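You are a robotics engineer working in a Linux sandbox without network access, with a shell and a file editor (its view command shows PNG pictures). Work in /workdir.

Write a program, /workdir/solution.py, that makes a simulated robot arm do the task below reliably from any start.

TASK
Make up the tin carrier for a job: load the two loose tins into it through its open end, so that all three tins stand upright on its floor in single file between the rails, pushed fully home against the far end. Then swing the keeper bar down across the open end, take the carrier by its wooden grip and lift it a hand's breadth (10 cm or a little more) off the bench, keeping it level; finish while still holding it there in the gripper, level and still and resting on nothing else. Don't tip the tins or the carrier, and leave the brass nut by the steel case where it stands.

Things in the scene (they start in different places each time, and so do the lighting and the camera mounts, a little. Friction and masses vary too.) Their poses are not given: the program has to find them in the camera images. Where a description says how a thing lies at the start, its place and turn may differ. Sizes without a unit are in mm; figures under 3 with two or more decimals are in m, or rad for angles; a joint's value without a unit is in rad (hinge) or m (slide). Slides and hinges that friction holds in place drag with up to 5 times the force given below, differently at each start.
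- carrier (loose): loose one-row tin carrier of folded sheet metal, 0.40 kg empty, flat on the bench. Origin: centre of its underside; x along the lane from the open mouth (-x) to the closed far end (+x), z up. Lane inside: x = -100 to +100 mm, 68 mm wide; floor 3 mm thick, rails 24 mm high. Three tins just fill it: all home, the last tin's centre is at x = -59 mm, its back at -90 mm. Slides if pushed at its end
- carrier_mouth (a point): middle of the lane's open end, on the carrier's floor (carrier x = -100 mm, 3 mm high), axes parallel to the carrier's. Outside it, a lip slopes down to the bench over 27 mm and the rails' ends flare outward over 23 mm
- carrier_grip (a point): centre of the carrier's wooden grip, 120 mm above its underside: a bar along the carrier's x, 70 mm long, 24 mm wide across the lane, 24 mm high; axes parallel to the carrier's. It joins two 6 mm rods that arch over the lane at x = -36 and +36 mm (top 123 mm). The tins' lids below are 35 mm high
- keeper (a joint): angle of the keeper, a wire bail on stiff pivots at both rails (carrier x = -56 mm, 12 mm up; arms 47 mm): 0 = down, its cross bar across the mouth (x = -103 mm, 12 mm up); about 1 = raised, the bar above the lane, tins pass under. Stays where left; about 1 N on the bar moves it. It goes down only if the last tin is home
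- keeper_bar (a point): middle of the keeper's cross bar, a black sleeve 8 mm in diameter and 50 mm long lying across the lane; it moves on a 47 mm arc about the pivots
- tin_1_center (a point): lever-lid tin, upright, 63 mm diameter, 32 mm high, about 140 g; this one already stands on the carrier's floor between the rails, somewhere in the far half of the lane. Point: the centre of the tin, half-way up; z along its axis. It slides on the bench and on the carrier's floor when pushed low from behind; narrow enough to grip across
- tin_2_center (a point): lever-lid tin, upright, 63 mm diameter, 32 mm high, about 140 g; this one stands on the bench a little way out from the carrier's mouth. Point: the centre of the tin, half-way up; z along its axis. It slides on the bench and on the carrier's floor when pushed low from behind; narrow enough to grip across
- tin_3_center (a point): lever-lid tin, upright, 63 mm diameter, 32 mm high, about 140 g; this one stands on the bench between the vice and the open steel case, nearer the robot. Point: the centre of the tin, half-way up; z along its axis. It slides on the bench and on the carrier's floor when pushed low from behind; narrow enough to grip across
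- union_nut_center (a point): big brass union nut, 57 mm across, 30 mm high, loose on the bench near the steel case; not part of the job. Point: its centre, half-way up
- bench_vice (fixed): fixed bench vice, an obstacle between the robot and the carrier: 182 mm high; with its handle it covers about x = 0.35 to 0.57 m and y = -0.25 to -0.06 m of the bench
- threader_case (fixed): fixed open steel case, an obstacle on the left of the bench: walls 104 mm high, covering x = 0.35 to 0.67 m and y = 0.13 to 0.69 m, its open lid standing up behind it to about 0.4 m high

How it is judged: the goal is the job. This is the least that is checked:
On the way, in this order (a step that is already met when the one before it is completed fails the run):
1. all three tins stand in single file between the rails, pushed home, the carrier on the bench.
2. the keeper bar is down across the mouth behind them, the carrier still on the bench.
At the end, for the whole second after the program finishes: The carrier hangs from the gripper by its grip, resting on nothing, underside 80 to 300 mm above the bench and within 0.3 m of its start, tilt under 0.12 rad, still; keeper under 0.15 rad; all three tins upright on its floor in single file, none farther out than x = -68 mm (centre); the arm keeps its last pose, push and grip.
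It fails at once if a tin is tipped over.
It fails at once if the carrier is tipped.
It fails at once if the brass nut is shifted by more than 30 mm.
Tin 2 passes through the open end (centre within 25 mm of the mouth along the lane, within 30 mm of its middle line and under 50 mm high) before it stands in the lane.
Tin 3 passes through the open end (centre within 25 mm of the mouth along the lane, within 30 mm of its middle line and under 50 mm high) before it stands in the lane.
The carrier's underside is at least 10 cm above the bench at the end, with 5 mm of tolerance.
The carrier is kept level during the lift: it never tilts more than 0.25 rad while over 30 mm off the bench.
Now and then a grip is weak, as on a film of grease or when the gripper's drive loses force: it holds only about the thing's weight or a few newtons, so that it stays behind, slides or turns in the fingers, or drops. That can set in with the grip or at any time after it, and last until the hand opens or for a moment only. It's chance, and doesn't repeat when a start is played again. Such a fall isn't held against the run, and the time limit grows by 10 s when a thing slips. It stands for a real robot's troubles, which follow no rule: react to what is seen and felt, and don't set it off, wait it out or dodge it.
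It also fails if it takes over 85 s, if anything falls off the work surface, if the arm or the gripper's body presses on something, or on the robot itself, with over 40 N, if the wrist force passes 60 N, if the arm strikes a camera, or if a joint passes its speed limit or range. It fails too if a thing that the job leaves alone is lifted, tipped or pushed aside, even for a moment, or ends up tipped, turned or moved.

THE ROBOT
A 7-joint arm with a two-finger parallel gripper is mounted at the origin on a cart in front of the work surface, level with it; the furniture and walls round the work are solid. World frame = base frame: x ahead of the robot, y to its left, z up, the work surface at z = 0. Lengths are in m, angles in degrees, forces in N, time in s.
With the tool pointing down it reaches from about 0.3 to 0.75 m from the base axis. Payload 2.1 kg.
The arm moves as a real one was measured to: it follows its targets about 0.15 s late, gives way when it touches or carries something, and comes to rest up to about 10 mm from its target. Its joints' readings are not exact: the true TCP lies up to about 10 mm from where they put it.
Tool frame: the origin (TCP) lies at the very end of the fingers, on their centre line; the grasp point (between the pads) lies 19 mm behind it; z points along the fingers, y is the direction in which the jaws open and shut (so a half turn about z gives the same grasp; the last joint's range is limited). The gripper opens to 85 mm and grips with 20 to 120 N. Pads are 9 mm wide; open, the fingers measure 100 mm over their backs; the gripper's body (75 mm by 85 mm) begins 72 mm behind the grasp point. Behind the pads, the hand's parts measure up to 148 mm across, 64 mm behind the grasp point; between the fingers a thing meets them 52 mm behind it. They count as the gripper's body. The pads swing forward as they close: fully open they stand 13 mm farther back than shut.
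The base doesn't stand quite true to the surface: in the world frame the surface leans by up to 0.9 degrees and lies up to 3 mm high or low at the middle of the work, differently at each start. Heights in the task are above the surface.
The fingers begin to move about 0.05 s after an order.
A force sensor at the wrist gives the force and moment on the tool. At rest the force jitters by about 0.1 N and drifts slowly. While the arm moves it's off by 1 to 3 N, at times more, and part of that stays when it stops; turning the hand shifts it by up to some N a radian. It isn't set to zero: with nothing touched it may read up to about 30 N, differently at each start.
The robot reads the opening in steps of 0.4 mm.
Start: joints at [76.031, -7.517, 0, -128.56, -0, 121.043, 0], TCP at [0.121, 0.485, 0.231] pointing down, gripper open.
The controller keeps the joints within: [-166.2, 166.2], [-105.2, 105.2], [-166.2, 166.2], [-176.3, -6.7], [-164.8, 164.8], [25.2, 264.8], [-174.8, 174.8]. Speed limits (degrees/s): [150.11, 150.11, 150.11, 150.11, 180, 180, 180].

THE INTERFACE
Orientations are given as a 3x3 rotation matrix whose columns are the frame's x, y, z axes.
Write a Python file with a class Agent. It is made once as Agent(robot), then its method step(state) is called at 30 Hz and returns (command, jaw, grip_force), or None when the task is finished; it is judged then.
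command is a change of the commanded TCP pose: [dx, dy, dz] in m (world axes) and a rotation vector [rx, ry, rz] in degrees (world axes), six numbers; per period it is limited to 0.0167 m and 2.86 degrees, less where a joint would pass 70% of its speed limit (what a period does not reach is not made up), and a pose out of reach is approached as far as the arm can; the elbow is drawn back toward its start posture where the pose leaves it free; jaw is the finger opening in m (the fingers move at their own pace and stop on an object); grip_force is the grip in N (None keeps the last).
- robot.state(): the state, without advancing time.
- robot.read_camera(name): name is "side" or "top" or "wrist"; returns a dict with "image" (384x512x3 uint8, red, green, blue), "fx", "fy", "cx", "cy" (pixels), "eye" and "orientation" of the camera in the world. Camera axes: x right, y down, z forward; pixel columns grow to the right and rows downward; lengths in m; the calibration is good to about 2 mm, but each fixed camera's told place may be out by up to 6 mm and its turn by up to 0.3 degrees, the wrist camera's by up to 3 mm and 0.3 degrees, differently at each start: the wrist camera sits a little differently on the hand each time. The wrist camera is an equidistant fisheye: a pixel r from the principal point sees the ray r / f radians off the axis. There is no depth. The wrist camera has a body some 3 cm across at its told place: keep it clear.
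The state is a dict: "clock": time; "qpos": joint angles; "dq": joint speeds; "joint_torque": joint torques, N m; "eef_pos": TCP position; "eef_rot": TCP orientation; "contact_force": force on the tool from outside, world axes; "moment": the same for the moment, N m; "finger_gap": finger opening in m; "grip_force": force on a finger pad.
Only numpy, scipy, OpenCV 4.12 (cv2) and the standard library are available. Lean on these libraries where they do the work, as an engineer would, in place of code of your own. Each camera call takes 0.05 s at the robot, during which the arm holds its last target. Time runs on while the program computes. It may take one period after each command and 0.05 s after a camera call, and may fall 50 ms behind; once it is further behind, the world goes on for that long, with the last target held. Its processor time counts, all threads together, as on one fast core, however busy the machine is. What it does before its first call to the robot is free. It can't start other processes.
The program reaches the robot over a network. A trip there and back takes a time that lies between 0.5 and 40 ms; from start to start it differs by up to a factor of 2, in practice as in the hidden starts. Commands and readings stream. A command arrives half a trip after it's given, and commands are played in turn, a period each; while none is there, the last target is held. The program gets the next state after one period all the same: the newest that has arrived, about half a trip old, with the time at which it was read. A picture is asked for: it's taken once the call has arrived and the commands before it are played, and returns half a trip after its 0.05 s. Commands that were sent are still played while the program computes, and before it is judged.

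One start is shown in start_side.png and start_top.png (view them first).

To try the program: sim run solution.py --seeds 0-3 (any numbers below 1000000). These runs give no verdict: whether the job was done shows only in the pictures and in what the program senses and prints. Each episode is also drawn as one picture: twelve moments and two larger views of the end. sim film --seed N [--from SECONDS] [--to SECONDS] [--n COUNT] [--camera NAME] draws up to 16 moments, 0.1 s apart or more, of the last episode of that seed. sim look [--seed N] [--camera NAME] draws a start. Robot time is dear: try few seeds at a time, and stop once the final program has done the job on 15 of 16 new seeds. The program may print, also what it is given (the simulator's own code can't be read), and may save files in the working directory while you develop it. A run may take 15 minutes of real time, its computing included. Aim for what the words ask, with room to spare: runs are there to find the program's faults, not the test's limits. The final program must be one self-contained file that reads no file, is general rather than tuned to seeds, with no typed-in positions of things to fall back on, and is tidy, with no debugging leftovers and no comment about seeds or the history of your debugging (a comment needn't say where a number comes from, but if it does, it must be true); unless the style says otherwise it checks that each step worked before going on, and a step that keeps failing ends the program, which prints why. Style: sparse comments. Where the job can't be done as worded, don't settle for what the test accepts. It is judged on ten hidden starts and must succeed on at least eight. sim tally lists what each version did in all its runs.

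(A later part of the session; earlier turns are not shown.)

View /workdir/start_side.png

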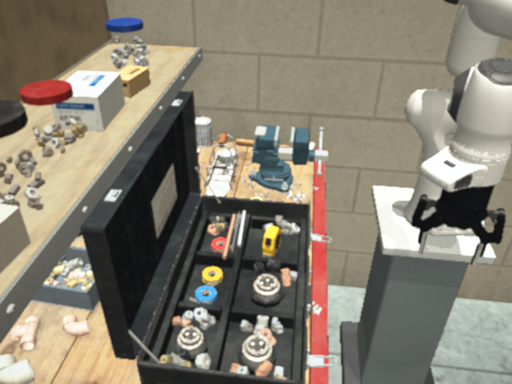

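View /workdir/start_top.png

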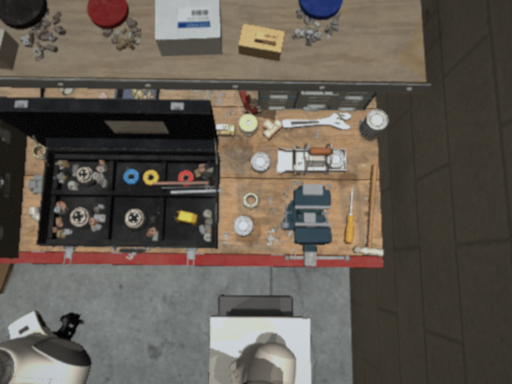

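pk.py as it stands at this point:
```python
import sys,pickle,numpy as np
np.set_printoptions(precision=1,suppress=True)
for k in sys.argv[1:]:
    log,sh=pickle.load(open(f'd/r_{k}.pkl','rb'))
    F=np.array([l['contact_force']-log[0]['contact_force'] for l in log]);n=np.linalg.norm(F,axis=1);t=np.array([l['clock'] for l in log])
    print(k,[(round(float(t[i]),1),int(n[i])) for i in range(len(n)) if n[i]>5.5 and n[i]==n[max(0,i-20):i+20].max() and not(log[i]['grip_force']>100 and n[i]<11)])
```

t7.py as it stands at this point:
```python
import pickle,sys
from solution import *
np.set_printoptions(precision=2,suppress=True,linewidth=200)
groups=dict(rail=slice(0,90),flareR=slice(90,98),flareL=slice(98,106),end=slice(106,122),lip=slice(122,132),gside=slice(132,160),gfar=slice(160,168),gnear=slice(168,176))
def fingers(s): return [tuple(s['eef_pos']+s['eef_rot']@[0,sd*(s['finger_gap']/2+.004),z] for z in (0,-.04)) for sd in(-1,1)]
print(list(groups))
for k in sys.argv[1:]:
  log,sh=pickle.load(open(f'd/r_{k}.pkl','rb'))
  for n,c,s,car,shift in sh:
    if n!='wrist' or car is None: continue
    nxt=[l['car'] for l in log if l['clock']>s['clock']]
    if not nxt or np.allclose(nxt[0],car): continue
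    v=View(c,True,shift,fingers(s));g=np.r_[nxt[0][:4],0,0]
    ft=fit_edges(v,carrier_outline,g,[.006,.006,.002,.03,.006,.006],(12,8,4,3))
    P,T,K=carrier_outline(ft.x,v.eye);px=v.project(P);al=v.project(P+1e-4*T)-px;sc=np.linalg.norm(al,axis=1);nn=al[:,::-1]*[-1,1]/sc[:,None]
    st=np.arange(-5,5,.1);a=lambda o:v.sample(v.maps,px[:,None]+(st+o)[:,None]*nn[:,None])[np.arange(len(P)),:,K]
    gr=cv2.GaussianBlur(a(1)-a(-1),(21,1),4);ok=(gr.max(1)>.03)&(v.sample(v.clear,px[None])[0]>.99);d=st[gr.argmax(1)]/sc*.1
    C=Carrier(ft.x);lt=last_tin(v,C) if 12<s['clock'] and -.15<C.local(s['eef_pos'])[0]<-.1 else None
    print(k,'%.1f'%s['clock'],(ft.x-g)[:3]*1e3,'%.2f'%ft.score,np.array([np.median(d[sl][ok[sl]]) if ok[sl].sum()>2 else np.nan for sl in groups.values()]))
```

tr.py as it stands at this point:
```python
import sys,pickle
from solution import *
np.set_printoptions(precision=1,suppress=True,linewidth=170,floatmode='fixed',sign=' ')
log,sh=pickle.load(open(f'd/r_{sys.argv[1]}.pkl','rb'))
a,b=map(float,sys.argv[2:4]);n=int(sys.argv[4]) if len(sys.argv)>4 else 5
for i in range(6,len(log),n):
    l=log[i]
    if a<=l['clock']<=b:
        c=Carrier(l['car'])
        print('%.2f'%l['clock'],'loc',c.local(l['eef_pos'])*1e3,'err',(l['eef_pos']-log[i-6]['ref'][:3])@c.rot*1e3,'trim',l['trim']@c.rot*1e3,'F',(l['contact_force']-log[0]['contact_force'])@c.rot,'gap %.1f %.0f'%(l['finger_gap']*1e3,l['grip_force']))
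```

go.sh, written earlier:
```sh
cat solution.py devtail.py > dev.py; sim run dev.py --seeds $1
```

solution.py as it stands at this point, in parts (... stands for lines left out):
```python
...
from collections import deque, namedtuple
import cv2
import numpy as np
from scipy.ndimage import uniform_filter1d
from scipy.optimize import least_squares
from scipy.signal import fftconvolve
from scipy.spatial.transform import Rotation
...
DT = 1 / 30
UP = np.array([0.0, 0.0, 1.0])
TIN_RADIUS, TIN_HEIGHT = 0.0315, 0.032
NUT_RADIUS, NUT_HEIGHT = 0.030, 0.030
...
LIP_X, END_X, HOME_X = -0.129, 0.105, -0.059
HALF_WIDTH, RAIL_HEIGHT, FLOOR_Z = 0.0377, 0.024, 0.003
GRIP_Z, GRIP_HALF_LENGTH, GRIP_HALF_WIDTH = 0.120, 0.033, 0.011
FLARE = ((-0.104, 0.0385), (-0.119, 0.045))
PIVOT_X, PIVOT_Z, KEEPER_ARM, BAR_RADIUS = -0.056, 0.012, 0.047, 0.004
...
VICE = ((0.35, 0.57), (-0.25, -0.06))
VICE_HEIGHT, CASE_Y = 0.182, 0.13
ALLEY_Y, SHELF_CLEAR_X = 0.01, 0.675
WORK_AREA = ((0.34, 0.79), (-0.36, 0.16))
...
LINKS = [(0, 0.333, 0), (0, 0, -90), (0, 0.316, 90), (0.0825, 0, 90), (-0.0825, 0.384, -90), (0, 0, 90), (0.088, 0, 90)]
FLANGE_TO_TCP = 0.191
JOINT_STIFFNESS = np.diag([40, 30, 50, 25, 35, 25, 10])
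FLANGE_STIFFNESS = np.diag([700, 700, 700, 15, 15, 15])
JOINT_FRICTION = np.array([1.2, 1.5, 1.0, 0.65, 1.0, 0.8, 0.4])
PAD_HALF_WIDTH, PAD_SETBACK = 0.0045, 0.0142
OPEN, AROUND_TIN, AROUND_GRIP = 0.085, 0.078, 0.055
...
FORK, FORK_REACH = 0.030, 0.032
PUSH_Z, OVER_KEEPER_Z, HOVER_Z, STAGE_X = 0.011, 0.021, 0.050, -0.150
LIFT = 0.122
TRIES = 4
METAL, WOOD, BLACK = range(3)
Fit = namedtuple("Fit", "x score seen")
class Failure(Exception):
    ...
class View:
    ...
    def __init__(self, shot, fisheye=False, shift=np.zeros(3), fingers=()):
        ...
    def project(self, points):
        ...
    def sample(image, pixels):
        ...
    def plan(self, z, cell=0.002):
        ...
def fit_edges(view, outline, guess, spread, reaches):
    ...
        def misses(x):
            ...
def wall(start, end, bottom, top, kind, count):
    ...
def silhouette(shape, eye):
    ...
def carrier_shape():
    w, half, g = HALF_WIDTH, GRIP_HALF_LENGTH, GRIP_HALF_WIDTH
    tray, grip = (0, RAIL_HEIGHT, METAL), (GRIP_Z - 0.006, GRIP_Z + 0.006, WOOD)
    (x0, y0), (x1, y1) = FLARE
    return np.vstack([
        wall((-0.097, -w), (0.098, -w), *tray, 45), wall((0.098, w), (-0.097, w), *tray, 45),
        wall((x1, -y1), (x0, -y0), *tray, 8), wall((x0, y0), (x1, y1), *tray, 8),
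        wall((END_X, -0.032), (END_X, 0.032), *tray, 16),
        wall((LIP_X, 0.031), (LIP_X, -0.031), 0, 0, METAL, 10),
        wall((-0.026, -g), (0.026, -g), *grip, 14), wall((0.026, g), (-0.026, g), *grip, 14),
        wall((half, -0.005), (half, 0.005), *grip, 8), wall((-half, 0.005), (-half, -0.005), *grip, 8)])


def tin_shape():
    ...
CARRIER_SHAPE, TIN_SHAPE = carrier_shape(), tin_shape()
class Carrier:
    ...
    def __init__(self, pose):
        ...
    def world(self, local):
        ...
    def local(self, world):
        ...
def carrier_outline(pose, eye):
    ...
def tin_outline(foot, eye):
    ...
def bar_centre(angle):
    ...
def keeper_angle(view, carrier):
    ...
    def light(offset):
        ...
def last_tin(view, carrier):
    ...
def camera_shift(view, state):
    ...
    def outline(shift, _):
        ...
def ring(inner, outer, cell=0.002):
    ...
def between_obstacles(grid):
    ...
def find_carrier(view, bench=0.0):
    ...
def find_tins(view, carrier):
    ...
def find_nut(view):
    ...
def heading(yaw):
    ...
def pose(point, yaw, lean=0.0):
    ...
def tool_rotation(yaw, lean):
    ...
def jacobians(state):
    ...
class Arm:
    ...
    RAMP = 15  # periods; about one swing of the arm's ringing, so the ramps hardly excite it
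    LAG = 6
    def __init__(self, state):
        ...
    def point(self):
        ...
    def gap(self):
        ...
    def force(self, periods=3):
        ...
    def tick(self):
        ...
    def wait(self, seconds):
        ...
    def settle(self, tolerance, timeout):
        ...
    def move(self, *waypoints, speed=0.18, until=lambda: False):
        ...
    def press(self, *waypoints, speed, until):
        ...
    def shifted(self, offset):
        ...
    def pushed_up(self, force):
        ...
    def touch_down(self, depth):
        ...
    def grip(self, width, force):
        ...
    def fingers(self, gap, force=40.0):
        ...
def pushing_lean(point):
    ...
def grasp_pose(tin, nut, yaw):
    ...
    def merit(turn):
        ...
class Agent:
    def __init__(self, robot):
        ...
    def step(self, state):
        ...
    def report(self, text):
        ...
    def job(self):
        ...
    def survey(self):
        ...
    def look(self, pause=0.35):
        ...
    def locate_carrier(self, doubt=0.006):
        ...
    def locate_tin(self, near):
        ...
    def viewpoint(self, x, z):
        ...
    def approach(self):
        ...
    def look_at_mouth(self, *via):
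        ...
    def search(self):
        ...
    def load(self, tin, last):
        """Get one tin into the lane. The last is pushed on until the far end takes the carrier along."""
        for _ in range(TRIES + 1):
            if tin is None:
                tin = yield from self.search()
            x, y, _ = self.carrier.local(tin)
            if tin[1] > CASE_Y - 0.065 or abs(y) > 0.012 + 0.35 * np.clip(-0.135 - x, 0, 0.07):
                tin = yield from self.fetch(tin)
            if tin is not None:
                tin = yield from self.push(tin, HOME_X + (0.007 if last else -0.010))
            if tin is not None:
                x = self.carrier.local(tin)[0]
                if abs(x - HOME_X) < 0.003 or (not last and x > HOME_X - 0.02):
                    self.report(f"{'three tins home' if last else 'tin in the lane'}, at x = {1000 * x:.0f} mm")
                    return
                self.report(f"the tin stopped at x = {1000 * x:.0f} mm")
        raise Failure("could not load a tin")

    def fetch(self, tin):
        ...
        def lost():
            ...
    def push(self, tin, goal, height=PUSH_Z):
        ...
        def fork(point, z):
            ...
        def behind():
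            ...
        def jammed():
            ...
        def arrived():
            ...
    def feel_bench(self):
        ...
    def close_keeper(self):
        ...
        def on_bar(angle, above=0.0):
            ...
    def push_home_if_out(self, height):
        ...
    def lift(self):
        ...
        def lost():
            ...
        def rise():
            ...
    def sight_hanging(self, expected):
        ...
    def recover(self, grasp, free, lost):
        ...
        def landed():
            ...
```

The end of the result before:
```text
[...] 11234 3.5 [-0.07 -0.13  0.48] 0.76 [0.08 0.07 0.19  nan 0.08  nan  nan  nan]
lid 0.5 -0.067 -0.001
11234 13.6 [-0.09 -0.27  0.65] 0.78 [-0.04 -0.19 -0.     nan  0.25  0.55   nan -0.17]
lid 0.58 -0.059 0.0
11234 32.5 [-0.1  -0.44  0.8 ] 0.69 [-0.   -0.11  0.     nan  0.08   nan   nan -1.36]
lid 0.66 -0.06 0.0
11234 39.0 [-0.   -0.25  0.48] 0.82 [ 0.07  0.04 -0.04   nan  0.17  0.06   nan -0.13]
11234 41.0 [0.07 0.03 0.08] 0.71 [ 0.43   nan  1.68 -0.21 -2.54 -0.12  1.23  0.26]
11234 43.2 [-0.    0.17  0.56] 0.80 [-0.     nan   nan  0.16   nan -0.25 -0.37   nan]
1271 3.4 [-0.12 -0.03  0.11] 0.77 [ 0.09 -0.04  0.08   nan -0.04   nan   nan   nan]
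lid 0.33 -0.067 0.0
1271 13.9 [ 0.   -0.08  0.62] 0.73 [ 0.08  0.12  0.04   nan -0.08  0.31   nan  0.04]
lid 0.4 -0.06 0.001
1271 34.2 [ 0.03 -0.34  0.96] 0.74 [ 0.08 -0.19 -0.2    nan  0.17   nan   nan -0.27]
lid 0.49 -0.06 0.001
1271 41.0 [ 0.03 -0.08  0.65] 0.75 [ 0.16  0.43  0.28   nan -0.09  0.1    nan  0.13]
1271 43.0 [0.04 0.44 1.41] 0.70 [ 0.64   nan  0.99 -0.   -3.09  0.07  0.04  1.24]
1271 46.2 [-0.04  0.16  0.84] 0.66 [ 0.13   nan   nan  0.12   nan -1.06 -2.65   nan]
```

```bash
cd /workdir; sed -i 's/0, 0, METAL, 10)/0, 0, METAL, 6)/; s/abs(x - HOME_X) < 0.003 or/abs(x - HOME_X) < 0.0035 or/' solution.py; sh go.sh 100-105 | grep -v -E "hang|picture" | tee o.txt;  python3 pk.py $(grep -oP "log \K\d+" o.txt)
```

```text
seed 100: ran (51.64 s)
  peaks (forces smoothed over 0.04 s; joint_speed as a share of its limit): {'wrist_N': 14.98, 'joint_speed': 0.45}
  printed:
       car [ 0.671  -0.2338  0.0056 -1.6688  0.0003  0.    ] 0.7
       tin [ 0.6757 -0.0378  0.0064] 0.84
       bench 0.0028314986876149936 0.00562353854545888
       pushed [-0.1018  0.0006  0.014 ] 1.4535949525331144
       car [ 0.6708 -0.2337  0.0046 -1.6758 -0.0048 -0.0044] 0.57
    lid 0.38 -0.064 -0.002
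     13.7 s  tin in the lane, at x = -64 mm
       tin [0.4527 0.0097 0.0051] 1.0
       tin [ 0.6879 -0.0812  0.0058] 0.85
       pushed [-0.0839 -0.0003  0.015 ] 5.339996997490672
       car [ 0.6705 -0.2365  0.0047 -1.6713  0.0002 -0.0042] 0.43
       car [ 0.6698 -0.2445  0.0042 -1.6717 -0.0036 -0.0045] 0.65
    lid 0.44 -0.056 -0.002
     34.5 s  three tins home, at x = -56 mm
       keeper 1.1599999999999993
       touch [-0.071  -0.0001  0.0586] [-0.0708 -0.      0.0591]
       pressed [-0.1042 -0.0003  0.0144]
       car [ 0.6698 -0.2451  0.0044 -1.6707 -0.0017 -0.0045] 0.6
       keeper 0.3999999999999998
     41.7 s  keeper down
       car [ 0.67   -0.2447  0.0051 -1.6795 -0.0049 -0.0007] 0.76
       car [ 0.6709 -0.2441  0.0044 -1.674  -0.0008 -0.0016] 0.65
       held 0.00039023187445708964 0.007181542239868113 7.64068902228217 0.02079 108.27986924147808
       held 0.0005835829546240205 0.00922775375658368 8.125992900319474 0.02079 108.27969886147912
       held 0.0005911191534770643 0.00859506946428867 8.007586841820391 0.02079 108.27767396652234
     50.2 s  holding the carrier 122 mm above the bench
    log 10379 shift [-0.0003 -0.0008  0.0008]
seed 101: ran (49.83 s)
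  peaks (forces smoothed over 0.04 s; joint_speed as a share of its limit): {'wrist_N': 13.83, 'joint_speed': 0.45}
  printed:
       car [ 0.6824 -0.2296  0.0085 -1.5337  0.0003  0.    ] 0.72
       tin [ 0.662  -0.0444  0.0088] 1.0
       bench 0.0049655039111392366 0.008520707729617933
       pushed [-0.1012 -0.      0.015 ] 1.4425710634687003
       car [ 0.6818 -0.2295  0.0062 -1.5439 -0.0074  0.008 ] 0.55
    lid 0.4 -0.062 -0.002
     13.5 s  tin in the lane, at x = -62 mm
       tin [0.5091 0.0329 0.0048] 1.0
       tin [ 0.6784 -0.0738  0.0076] 0.72
       pushed [-0.0843 -0.0009  0.0161] 5.410165619872305
       car [ 0.6813 -0.2396  0.006  -1.5375 -0.0028  0.0047] 0.51
    lid 0.47 -0.057 0.0
     32.9 s  three tins home, at x = -57 mm
       keeper 1.0299999999999994
       touch [-0.0771  0.0006  0.0574] [-0.0766 -0.      0.0563]
       pressed [-0.1011 -0.0005  0.0155]
       car [ 0.6812 -0.2384  0.0064 -1.539  -0.0061  0.0064] 0.53
       keeper -0.08000000000000002
     39.8 s  keeper down
       car [ 0.6805 -0.2406  0.0066 -1.5335 -0.006   0.0094] 0.7
       car [ 0.6819 -0.2395  0.0072 -1.5318 -0.001  -0.0001] 0.67
       held 0.0003836009262225266 0.004662663741085501 7.1299410176505456 0.021175 108.27544050116558
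       held 0.0003697510229233402 0.007488597253878632 7.342406537338019 0.021175 108.23845852143677
       held 0.000423791810682532 0.006971707772771746 7.427180679983372 0.021175 108.23604199351394
     48.4 s  holding the carrier 123 mm above the bench
    log 9200 shift [-0.001  -0.0006  0.0019]
seed 102: ran (40.3 s)
  peaks (forces smoothed over 0.04 s; joint_speed as a share of its limit): {'wrist_N': 12.34, 'joint_speed': 0.46}
  printed:
       car [ 0.6748 -0.1982  0.004  -1.6069  0.0003  0.0001] 0.69
       tin [ 0.6677 -0.0143  0.0041] 1.0
       bench 0.0024389872371217386 0.003992511088145641
       pushed [-0.102   0.0003  0.0142] 0.5306878883232782
       car [ 0.6749 -0.199   0.0027 -1.6088 -0.0038  0.0033] 0.72
    lid 0.33 -0.054 -0.004
     13.4 s  tin in the lane, at x = -54 mm
       tin [0.4933 0.0111 0.0032] 1.0
       tin [ 0.6818 -0.046   0.0039] 0.7
       pushed [-0.084  -0.0002  0.0147] 4.291750928097136
       car [ 0.6736 -0.2105  0.0031 -1.6032  0.0001  0.0029] 0.77
    lid 0.38 -0.05 -0.005
     32.7 s  the tin stopped at x = -50 mm
     34.5 s  the fingers met something behind the tin
     38.9 s  stopped: lost sight of a tin
    log 8922 shift [-0.0004  0.0024 -0.    ]
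seed 103: ran (49.33 s)
  peaks (forces smoothed over 0.04 s; joint_speed as a share of its limit): {'wrist_N': 14.32, 'joint_speed': 0.46}
  printed:
       car [ 0.6549 -0.1916  0.0052 -1.4717  0.0003  0.    ] 0.74
       tin [0.6274 0.0001 0.0047] 1.0
       bench 0.0021347757838762133 0.0052280858113456135
       pushed [-0.1019 -0.0002  0.015 ] 0.8594499647779963
       car [ 0.6548 -0.1923  0.0035 -1.4736 -0.0043  0.0055] 0.63
    lid 0.54 -0.066 -0.002
     13.8 s  tin in the lane, at x = -66 mm
       tin [0.5081 0.0308 0.0032] 1.0
       tin [ 0.6399 -0.0392  0.0049] 0.73
       pushed [-0.0842 -0.0005  0.0149] 3.2768143714249858
       car [ 0.6558 -0.2033  0.0037 -1.4726 -0.0013  0.0048] 0.75
    lid 0.61 -0.059 -0.002
     32.5 s  three tins home, at x = -59 mm
       keeper 0.9599999999999994
       touch [-0.08    0.0003  0.0544] [-0.0796  0.      0.0545]
       pressed [-0.103  -0.0003  0.0143]
       car [ 0.6559 -0.2032  0.0037 -1.4708 -0.0039  0.0036] 0.65
       keeper 0.019999999999999934
     39.4 s  keeper down
       car [ 0.6552 -0.2037  0.0035 -1.4741 -0.0032  0.0053] 0.71
       car [ 0.6562 -0.2024  0.0039 -1.4719 -0.0012 -0.    ] 0.69
       held 0.0005796435362009846 0.005186852085536135 7.387695302090156 0.02079 108.29655924849249
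       held 0.0022001511980182134 0.007938142738847544 7.733573188829002 0.02079 108.26331740800924
       held 0.002152045814985057 0.00776639231635088 7.7706975242237855 0.02079 108.26356887238944
     47.9 s  holding the carrier 121 mm above the bench
    log 2083 shift [-0.0019 -0.0002  0.0008]
seed 104: ran (50.18 s)
  peaks (forces smoothed over 0.04 s; joint_speed as a share of its limit): {'wrist_N': 13.03, 'joint_speed': 0.46}
  printed:
       car [ 0.6782 -0.1907  0.0053 -1.6457  0.0002  0.0001] 0.67
       tin [0.696  0.0044 0.0051] 1.0
       bench 0.0024017609188130462 0.005256940292384615
       pushed [-0.1013 -0.0003  0.0145] 1.2232309731500544
       car [ 0.6781 -0.1907  0.0042 -1.6489 -0.0018 -0.0024] 0.58
    lid 0.39 -0.065 -0.001
     13.8 s  tin in the lane, at x = -65 mm
       tin [0.5532 0.0495 0.0046] 1.0
       tin [ 0.6914 -0.0367  0.0052] 0.75
       pushed [-0.0846  0.0004  0.0145] 4.511282816145872
       car [ 0.6754 -0.2013  0.0038 -1.6462 -0.0017 -0.0029] 0.64
    lid 0.39 -0.058 0.002
     33.2 s  three tins home, at x = -58 mm
       keeper 1.0499999999999994
       touch [-0.0761 -0.0001  0.0554] [-0.0757 -0.      0.0568]
       pressed [-0.1038 -0.0004  0.0135]
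       car [ 0.6755 -0.2003  0.0036 -1.6447 -0.0035 -0.0031] 0.57
       keeper -0.07000000000000002
     40.2 s  keeper down
       car [ 0.6753 -0.2018  0.0038 -1.649  -0.0009 -0.0011] 0.79
       car [ 0.6765 -0.2004  0.0033 -1.6476 -0.0021 -0.0014] 0.65
       held 0.0006599306406459264 0.007283490596646645 7.000981919384465 0.02079 108.34027211583816
       held 0.0006044835478937527 0.008215599457147171 7.47693642703463 0.02079 108.31009429266487
       held 0.0006378816109428824 0.00754295797326515 7.679547732867916 0.02079 108.31031278939918
     48.8 s  holding the carrier 122 mm above the bench
    log 1716 shift [ 0.0001 -0.0007  0.0011]
seed 105: ran (58.56 s)
  peaks (forces smoothed over 0.04 s; joint_speed as a share of its limit): {'wrist_N': 15.6, 'joint_speed': 0.45}
  printed:
       car [ 0.6444 -0.23    0.008  -1.5548  0.0004  0.    ] 0.7
       tin [ 0.629  -0.0324  0.0089] 1.0
       bench 0.006034381943177688 0.00795170385714645
       pushed [-0.1016 -0.      0.0147] 1.2392592411646424
       car [ 0.644  -0.2309  0.0074 -1.5566 -0.005   0.0006] 0.72
    lid 0.48 -0.066 -0.001
     13.8 s  tin in the lane, at x = -66 mm
       tin [0.446  0.0019 0.0082] 0.95
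       tin [ 0.6427 -0.0784  0.0086] 0.68
       pushed [-0.0842 -0.0013  0.0149] 4.036678013478073
       car [ 0.6443 -0.242   0.0075 -1.5525 -0.0019  0.0004] 0.71
    lid 0.51 -0.058 -0.002
     33.7 s  three tins home, at x = -58 mm
       keeper 1.0899999999999994
       touch [-0.0745  0.0001  0.0575] [-0.074   0.      0.0577]
       pressed [-0.1037 -0.0002  0.0145]
       car [ 0.6442 -0.2423  0.0075 -1.5524 -0.0026  0.0003] 0.63
       keeper 0.039999999999999925
     40.8 s  keeper down
       car [ 0.6434 -0.2424  0.0081 -1.5615 -0.0037 -0.0014] 0.73
       car [ 0.6445 -0.241   0.008  -1.5599 -0.002  -0.0009] 0.65
     46.4 s  the carrier slipped
       car [ 0.6445 -0.2427  0.0081 -1.5662 -0.0029 -0.0013] 0.72
       car [ 0.6445 -0.2426  0.0081 -1.5666 -0.0036 -0.0012] 0.73
       car [ 0.6452 -0.241   0.0079 -1.5592 -0.0014 -0.0011] 0.61
       held 0.0014625733878409542 0.0065570640497199075 7.608181497569613 0.02079 108.28832785977283
       held 0.002898121537233113 0.011694232428751972 7.816613115172099 0.02079 108.26700919472387
       held 0.002790290779777225 0.011253960449241677 7.853435690244672 0.02079 108.3060829590977
     57.1 s  holding the carrier 121 mm above the bench
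    log 3696 shift [-0.0033  0.0011  0.0022]
6 run
10379 [(8.1, 6), (20.1, 17), (32.8, 6), (37.1, 8), (40.3, 15), (45.6, 11)]
9200 [(7.9, 7), (19.1, 17), (31.2, 5), (35.5, 6), (38.5, 14), (43.7, 10)]
8922 [(7.9, 10), (18.9, 15), (34.5, 19)]
2083 [(8.2, 7), (19.0, 15), (35.1, 7), (38.0, 14), (43.5, 12)]
1716 [(8.2, 7), (19.6, 13), (35.8, 7), (38.8, 13), (44.3, 15)]
3696 [(8.0, 8), (19.6, 20), (36.3, 6), (39.4, 15), (44.7, 8), (52.5, 8)]
```

```bash
cd /workdir; cat > t8.py <<'E'
import pickle,sys
from solution import *
def fingers(s): return [tuple(s['eef_pos']+s['eef_rot']@[0,sd*(s['finger_gap']/2+.004),z] for z in (0,-.04)) for sd in(-1,1)]
def mouth(k):
  log,sh=pickle.load(open(f'd/r_{k}.pkl','rb'))
  for n,c,s,car,shift in sh:
    if n!='wrist' or car is None: continue
    nxt=[l['car'] for l in log if l['clock']>s['clock']]
    if not nxt or np.allclose(nxt[0],car): continue
    C=Carrier(nxt[0]);p=C.local(s['eef_pos'])
    if 12<s['clock'] and -.15<p[0]<-.1 and p[2]<.11: yield c,View(c,True,shift,fingers(s)),C,Carrier(car),s
if __name__=='__main__':
  ims=[]
  for k in sys.argv[1:]:
    for c,v,C,_,s in list(mouth(k))[:2]:
      im=cv2.resize(c['image'][:220,140:330,::-1],None,fx=3.4,fy=3.4,interpolation=cv2.INTER_CUBIC)
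      t=last_tin(v,C);P=carrier_outline(C.pose,v.eye)[0]
      for u in v.project(P): cv2.circle(im,tuple(((u-[140,0]+.5)*3.4).astype(int)),2,(0,255,0),-1)
      for u in v.project(t+np.c_[TIN_SHAPE[:,:2],np.full(60,.035)]): cv2.circle(im,tuple(((u-[140,0]+.5)*3.4).astype(int)),1,(0,0,255),-1)
      ims.append(im)
  cv2.imwrite('m.png',np.vstack([np.hstack(ims[0::2]),np.hstack(ims[1::2])]))
E
python3 t8.py 8922 10379 9200; python3 t7.py 8922 10379 9200 1716 | grep -v lid;  python3 tr.py 3696 44 48 3
```

View /workdir/m.png

```text
lid 0.33 -0.054 -0.004
lid 0.38 -0.05 -0.005
lid 0.38 -0.064 -0.002
lid 0.44 -0.056 -0.002
lid 0.4 -0.062 -0.002
lid 0.47 -0.057 0.0
['rail', 'flareR', 'flareL', 'end', 'lip', 'gside', 'gfar', 'gnear']
8922 3.5 [-0.13 -0.04  0.1 ] 0.69 [ 0.08 -0.04  0.04   nan -0.55   nan   nan   nan]
8922 13.4 [-0.01 -0.    0.12] 0.72 [ 0.17  0.99  0.67   nan -0.56 -0.    0.13  0.2 ]
8922 32.7 [-0.01 -0.1   0.25] 0.77 [ 0.09  0.29  0.35   nan  0.03 -0.16 -0.08  0.28]
10379 3.5 [-0.09  0.01  0.19] 0.70 [ 0.09  0.04 -0.04   nan  0.04   nan   nan   nan]
10379 13.7 [0.04 0.32 0.89] 0.55 [ 0.16  1.16  1.07   nan -1.92  0.11  0.17  0.64]
10379 34.5 [-0.01 -0.03  0.68] 0.67 [ 0.33  0.68  0.44   nan -0.38  0.13  0.2   0.65]
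10379 41.7 [-0.06 -0.24  0.78] 0.61 [ 0.12  0.09  0.13   nan -0.    0.16  2.41  2.38]
10379 43.5 [-0.07  0.15  1.43] 0.76 [ 0.32   nan  1.56  0.16 -3.87 -0.04  0.04  0.34]
10379 46.1 [-0.03  0.13  0.84] 0.65 [ 0.17   nan   nan -0.     nan -0.34   nan   nan]
9200 3.5 [-0.06 -0.01  0.28] 0.72 [ 0.23 -0.04 -0.04   nan -0.     nan   nan   nan]
9200 13.5 [-0.01  0.06  0.68] 0.59 [ 0.49  1.91  0.83   nan -0.97  0.19  0.29  0.32]
9200 32.9 [ 0.09 -0.14  0.65] 0.56 [ 0.75  1.22  0.56   nan -0.19 -0.05  0.22  0.22]
9200 39.8 [-0.03  0.38  0.64] 0.51 [ 0.36  2.24  0.98   nan -2.09  0.05  0.15  0.17]
9200 41.7 [0.   0.2  1.58] 0.71 [ 0.64   nan  3.14  0.31 -3.06 -0.11  0.71  2.11]
9200 44.2 [-0.1   0.2   1.38] 0.69 [0.25  nan  nan 0.08  nan 0.06  nan  nan]
1716 3.5 [-0.04 -0.03  0.14] 0.67 [ 0.15 -0.11  0.     nan -4.16   nan   nan   nan]
1716 13.8 [-0.05  0.1   0.93] 0.58 [ 0.16  0.55  1.17   nan -2.    0.05  0.03  0.25]
1716 33.2 [-0.03 -0.09  0.75] 0.65 [ 0.26  0.27  0.31   nan -0.33  0.15  0.05  0.38]
1716 40.2 [0.01 0.11 0.69] 0.57 [ 0.16  1.12  1.21   nan -1.55  0.15  0.05  0.25]
1716 42.1 [-0.03  0.06  0.69] 0.79 [ 0.32   nan  1.55 -0.11 -3.44  0.11  0.45  0.37]
1716 44.6 [-0.02  0.08  0.5 ] 0.67 [-0.     nan   nan  0.08   nan -1.4  -2.19   nan]
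44.02 loc [   1.3    0.2  102.7] err [ 1.3  0.2 -2.1] trim [ 0.3  2.7  0.8] F [ 0.1  0.2 -0.1] gap 55.1 0
44.12 loc [  1.4   0.7  98.4] err [ 1.4  0.7 -2.2] trim [ 0.1  2.6  1.1] F [-0.4 -0.3 -0.2] gap 55.1 0
44.22 loc [  1.3   1.0  96.6] err [ 1.3  1.0 -1.7] trim [-0.1  2.5  1.4] F [ 0.5  0.2 -0.3] gap 55.1 0
44.32 loc [  1.0   1.4  96.6] err [ 1.0  1.4 -1.4] trim [-0.1  2.5  1.5] F [ 0.3 -0.1  0.1] gap 55.1 0
44.42 loc [  0.9   1.6  96.6] err [ 0.9  1.6 -1.4] trim [-0.1  2.5  1.5] F [ 0.2  0.1  0.0] gap 50.4 0
44.52 loc [  0.7   1.6  96.6] err [ 0.7  1.6 -1.4] trim [-0.1  2.5  1.5] F [ 0.4  0.0 -0.2] gap 35.4 0
44.62 loc [  0.7   1.6  96.6] err [ 0.7  1.6 -1.4] trim [-0.1  2.5  1.5] F [-0.3 -3.6  1.9] gap 26.6 1
44.72 loc [  0.9   1.3  96.5] err [ 0.9  1.3 -1.5] trim [-0.1  2.5  1.5] F [-1.6 -5.5  6.4] gap 23.1 26
44.82 loc [  0.9   1.3  96.5] err [ 0.9  1.3 -1.5] trim [-0.1  2.5  1.5] F [-1.4 -5.4  4.9] gap 23.1 25
44.92 loc [  0.9   1.2  97.0] err [ 0.9  1.2 -1.0] trim [-0.1  2.5  1.5] F [ 0.5 -3.0  0.7] gap 20.8 107
45.02 loc [  0.9   1.0  96.7] err [ 0.9  1.0 -1.3] trim [-0.1  2.5  1.5] F [ 0.6 -0.5 -1.2] gap 23.5 19
45.12 loc [  0.9   1.0  96.7] err [ 0.9  1.0 -1.3] trim [-0.1  2.5  1.5] F [ 0.6 -0.5 -0.8] gap 23.5 17
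45.22 loc [ 2.1 -0.0 96.8] err [ 0.9  1.0 -1.3] trim [-0.2  2.4  1.6] F [ 0.6 -0.5 -0.9] gap 23.5 17
45.42 loc [ 2.1 -0.0 96.8] err [ 0.9  1.0 -1.3] trim [-0.3  2.3  1.8] F [ 0.6 -0.5 -0.9] gap 23.5 17
45.52 loc [ 2.1 -0.0 96.8] err [ 0.9  1.0 -1.3] trim [-0.4  2.1  1.9] F [ 0.7 -0.4 -0.8] gap 23.5 17
45.62 loc [ 2.1 -0.0 96.9] err [ 0.9  1.0 -2.4] trim [-0.6  2.0  2.2] F [ 0.7 -0.3 -1.5] gap 23.5 17
45.72 loc [  1.9   0.1  98.2] err [ 0.6  1.1 -4.1] trim [-0.7  1.8  2.7] F [ 0.1 -1.1 -2.0] gap 23.5 16
45.82 loc [   1.5    0.1  102.4] err [ 0.3  1.1 -4.3] trim [-0.7  1.6  3.1] F [-0.5 -1.8 -1.8] gap 23.5 14
45.92 loc [   1.3    0.0  108.5] err [ 0.1  1.1 -2.5] trim [-0.8  1.5  3.6] F [ 0.6 -0.8 -1.2] gap 23.5 12
46.02 loc [  1.2  -0.0 114.8] err [-0.1  1.0 -0.6] trim [-0.8  1.3  3.7] F [ 0.3 -0.6 -1.2] gap 23.1 16
46.12 loc [  1.0  -0.0 119.3] err [-0.3  1.0  0.7] trim [-0.7  1.2  3.7] F [ 0.4 -0.5 -1.3] gap 23.1 17
46.22 loc [  0.8  -0.1 121.3] err [-0.4  1.0  1.2] trim [-0.7  1.0  3.5] F [ 0.1 -0.1 -1.3] gap 23.1 17
46.32 loc [  0.9  -0.1 121.4] err [-0.4  1.0  1.3] trim [-0.6  0.9  3.3] F [ 0.1 -0.1 -0.7] gap 23.1 17
46.42 loc [  0.8  -0.1 121.4] err [-0.4  1.0  1.3] trim [-0.6  0.8  3.2] F [ 0.3 -0.1 -0.7] gap 23.1 17
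46.61 loc [  0.8  -0.1 121.4] err [-0.4  1.0  1.3] trim [-0.6  0.8  3.2] F [ 0.2 -0.2 -0.7] gap 23.1 17
46.71 loc [  0.9  -0.1 121.4] err [-0.4  1.0  1.3] trim [-0.6  0.8  3.2] F [ 0.1 -0.2 -0.7] gap 23.1 17
46.81 loc [  0.9  -0.1 121.4] err [-0.4  1.0  1.8] trim [-0.6  0.8  3.2] F [ 0.2 -0.1 -0.6] gap 23.1 17
46.91 loc [  0.8  -0.1 121.3] err [-0.4  0.9  3.1] trim [-0.6  0.8  3.2] F [ 0.3  0.3  0.5] gap 23.1 17
47.01 loc [  0.8  -0.2 120.9] err [-0.5  0.9  4.9] trim [-0.6  0.8  3.2] F [ 0.3  0.6  2.1] gap 23.1 17
47.11 loc [  0.7  -0.2 119.0] err [-0.6  0.9  5.9] trim [-0.6  0.8  3.2] F [ 0.4  0.6  1.9] gap 23.1 18
47.21 loc [  0.5  -0.2 115.4] err [-0.8  0.9  6.0] trim [-0.6  0.8  3.2] F [ 0.3  0.3  2.5] gap 23.1 20
47.31 loc [  0.3  -0.1 111.0] err [-0.9  0.9  5.6] trim [-0.6  0.8  3.2] F [-0.6  0.7  2.3] gap 23.1 23
47.41 loc [  0.2  -0.1 106.7] err [-1.0  1.0  5.1] trim [-0.6  0.8  3.2] F [-0.2  0.4  1.8] gap 23.5 17
47.51 loc [  0.1  -0.0 102.7] err [-1.1  1.0  4.2] trim [-0.6  0.8  3.2] F [-0.2  0.2  1.9] gap 23.5 17
47.61 loc [  0.1  -0.0 100.0] err [-1.1  1.0  3.7] trim [-0.6  0.8  3.2] F [-0.1  0.2  2.0] gap 23.5 17
47.71 loc [ 0.1 -0.0 98.5] err [-1.1  1.0  3.7] trim [-0.6  0.8  3.2] F [ 0.0  0.3  2.3] gap 23.5 17
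47.81 loc [ 0.1 -0.2 97.9] err [-1.1  0.9  3.8] trim [-0.6  0.8  3.3] F [ 0.2 -0.1 -0.2] gap 28.1 0
47.91 loc [-0.5  0.1 98.0] err [-0.6  0.1 -0.9] trim [-0.5  0.8  3.5] F [-0.2 -0.3  0.3] gap 43.1 0
```

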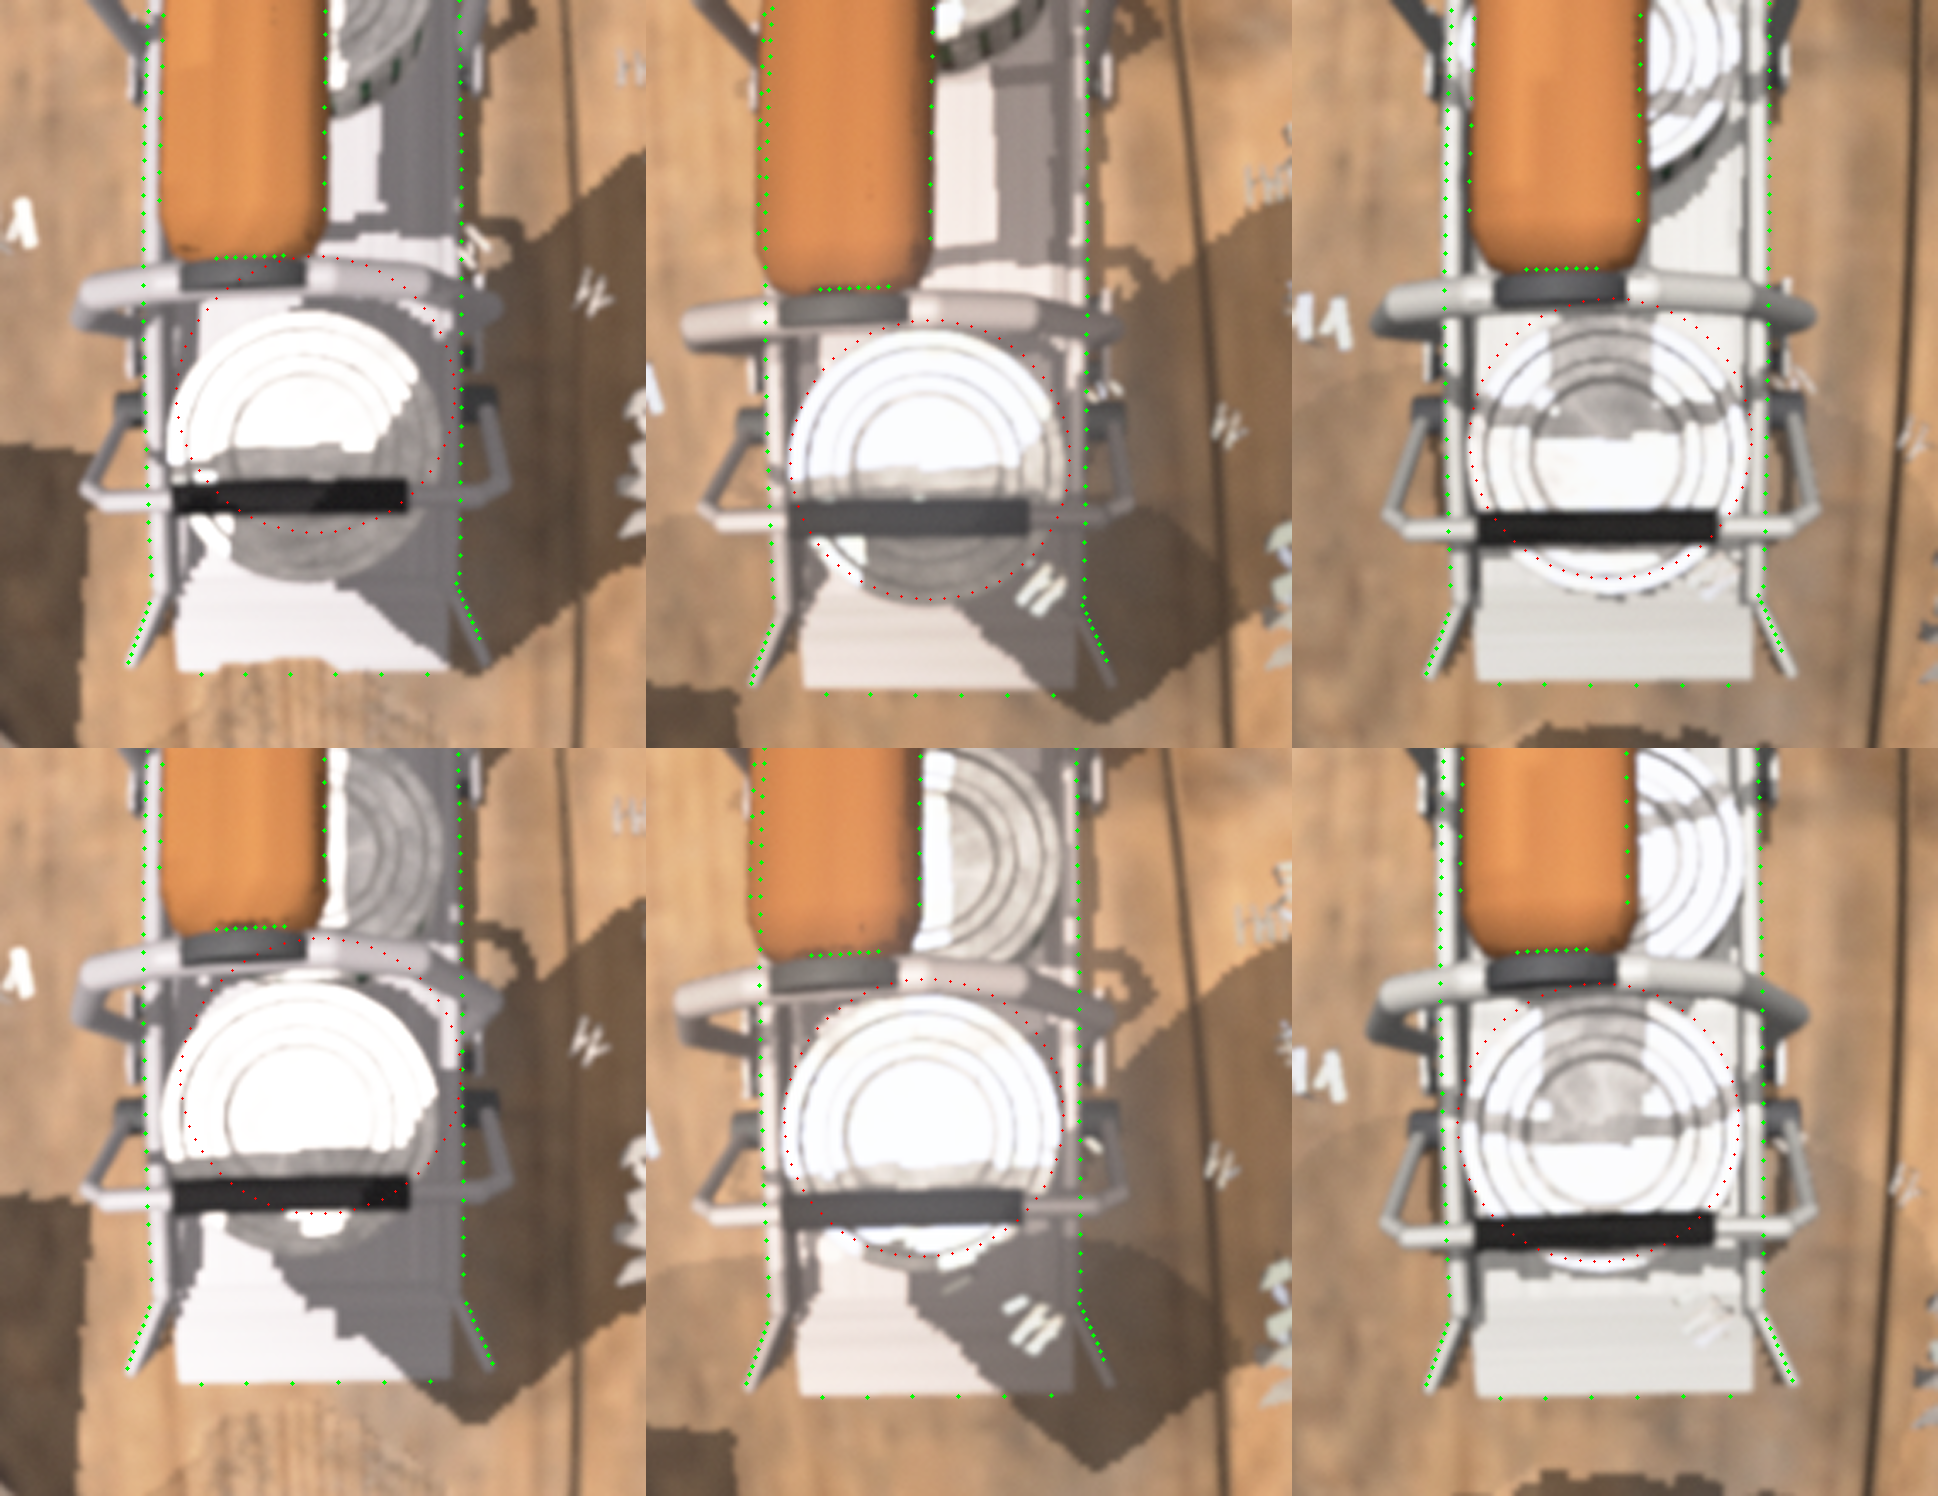

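```bash
cd /workdir; cat > t9.py <<'E'
import pickle,sys,solution as S
from solution import *
from t8 import fingers
np.set_printoptions(precision=2,suppress=True,linewidth=220)
B={1954:.00235,2896:.00435,5547:.00466,11234:.00534,10379:.00283,9200:.00497,8922:.00244,2083:.00213,1716:.0024,3696:.00603}
prof=[]
def shape(d):
    w,e,l,gn,gf,gw,gz,fl=d;s=base.copy()
    s[:90,1]=np.sign(s[:90,1])*w;s[90:106,1]+=np.sign(s[90:106,1])*fl;s[106:122,0]=e;s[122:128,0]=l
    s[128:156,1]=np.sign(s[128:156,1])*gw;s[156:164,0]=gf;s[164:,0]=-gn;s[128:,4]=.12-gz;s[128:,5]=.12+gz;return s
base=CARRIER_SHAPE.copy();obs=[];P0=[]
for k,b in B.items():
  log,sh=pickle.load(open(f'd/r_{k}.pkl','rb'))
  for n,c,s,car,shift in sh:
    if n!='wrist' or car is None: continue
    v=View(c,True,shift,fingers(s))
    if 4.5<s['clock']<6:
        t=find_tins(v,Carrier(car));t=min(t,key=lambda t:np.linalg.norm(t-s['eef_pos']));r=np.arange(10,35,.5)/1e3;a=np.arange(0,6.28,.05)
        pr=np.median(v.sample(v.light,v.project(t+np.stack([r[:,None]*np.cos(a),r[:,None]*np.sin(a),np.full((len(r),len(a)),.032)],-1))),1);prof.append(pr-np.median(pr))
    nxt=[l['car'] for l in log if l['clock']>s['clock']]
    if not nxt or np.allclose(nxt[0],car): continue
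    x=fit_edges(v,carrier_outline,np.r_[nxt[0][:4],0,0],[.006,.006,.002,.03,.006,.006],(8,4,3)).x
    P,T,K=carrier_outline(x,v.eye);px=v.project(P);al=v.project(P+1e-4*T)-px;nn=al[:,::-1]*[-1,1]/np.linalg.norm(al,axis=1)[:,None]
    st=np.arange(-5,5,.1);a=lambda o:v.sample(v.maps,px[:,None]+(st+o)[:,None]*nn[:,None])[np.arange(len(P)),:,K]
    gr=cv2.GaussianBlur(a(1)-a(-1),(21,1),4);ok=(gr.max(1)>.03)&(v.sample(v.clear,px[None])[0]>.99)
    if k in(1954,8922,1716): ok[122:128]=False
    obs.append((v,v.eye.copy(),s['eef_rot'],ok,px+st[gr.argmax(1)][:,None]*nn,nn,b));P0.append(x)
for a,b in zip(r,np.mean(prof,0)): print('%.1f:%.3f'%(a*1e3,b),end=' ')
print()
from scipy.sparse import lil_matrix
for free_bias in (0,1):
  x0=np.r_[.0377,.105,-.129,.033,.033,.011,.006,0,0,0,0,np.ravel(P0)]
  def res(x,parts=False):
    S.CARRIER_SHAPE=shape(x[:8]);out=[]
    for i,(v,eye,R,ok,e,nn,b) in enumerate(obs):
        p=x[11+6*i:17+6*i];v.eye=eye+R@[x[10]*0,0,x[8]]
        m=((v.project(carrier_outline(p,v.eye)[0])-e)*nn).sum(1)[ok]+free_bias*x[9]*1e3
        out.append(np.r_[.5*np.sign(m)*np.sqrt(np.log1p((m/.6)**2))*.6,(p[2]-b)/.0012,p[4]/.006,p[5]/.006])
    return out if parts else np.concatenate(out)
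  parts=res(x0,True);sp=lil_matrix((sum(map(len,parts)),len(x0)));o=0
  for i,p in enumerate(parts): sp[o:o+len(p),:11]=1;sp[o:o+len(p),11+6*i:17+6*i]=1;o+=len(p)
  r=least_squares(res,x0,jac_sparsity=sp,x_scale=.001,max_nfev=40);print('w,e,l,gn,gf,gw,gz,fl,dz,bias',r.x[:10]*1e3,r.cost,np.sum(res(x0)**2)/2, r.x[11:].reshape(-1,6)[:,4].mean())
E
python3 t9.py
```

```text
10.0:0.045 10.5:0.048 11.0:0.048 11.5:0.052 12.0:0.055 12.5:0.058 13.0:0.058 13.5:0.056 14.0:0.050 14.5:0.038 15.0:0.013 15.5:-0.033 16.0:-0.088 16.5:-0.123 17.0:-0.114 17.5:-0.066 18.0:-0.013 18.5:0.017 19.0:0.029 19.5:0.026 20.0:0.007 20.5:-0.024 21.0:-0.041 21.5:-0.027 22.0:-0.001 22.5:0.020 23.0:0.029 23.5:0.033 24.0:0.033 24.5:0.031 25.0:0.024 25.5:-0.000 26.0:-0.055 26.5:-0.123 27.0:-0.156 27.5:-0.106 28.0:-0.034 28.5:0.012 29.0:0.028 29.5:0.023 30.0:-0.008 30.5:-0.080 31.0:-0.204 31.5:-0.363 32.0:-0.486 32.5:-0.545 33.0:-0.558 33.5:-0.559 34.0:-0.557 34.5:-0.553 
w,e,l,gn,gf,gw,gz,fl,dz,bias [ 36.52 156.02 -64.85 -23.63  87.08  10.84   4.41  26.64  15.37   0.  ] 215.34457062001314 374.77613854731806 -0.00010287353212114824
w,e,l,gn,gf,gw,gz,fl,dz,bias [  35.04   98.16 -122.44   34.29   29.39   10.03    0.13   -1.     11.84    1.58] 225.2959128643365 374.77613854731806 -0.00022389483275852973
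```

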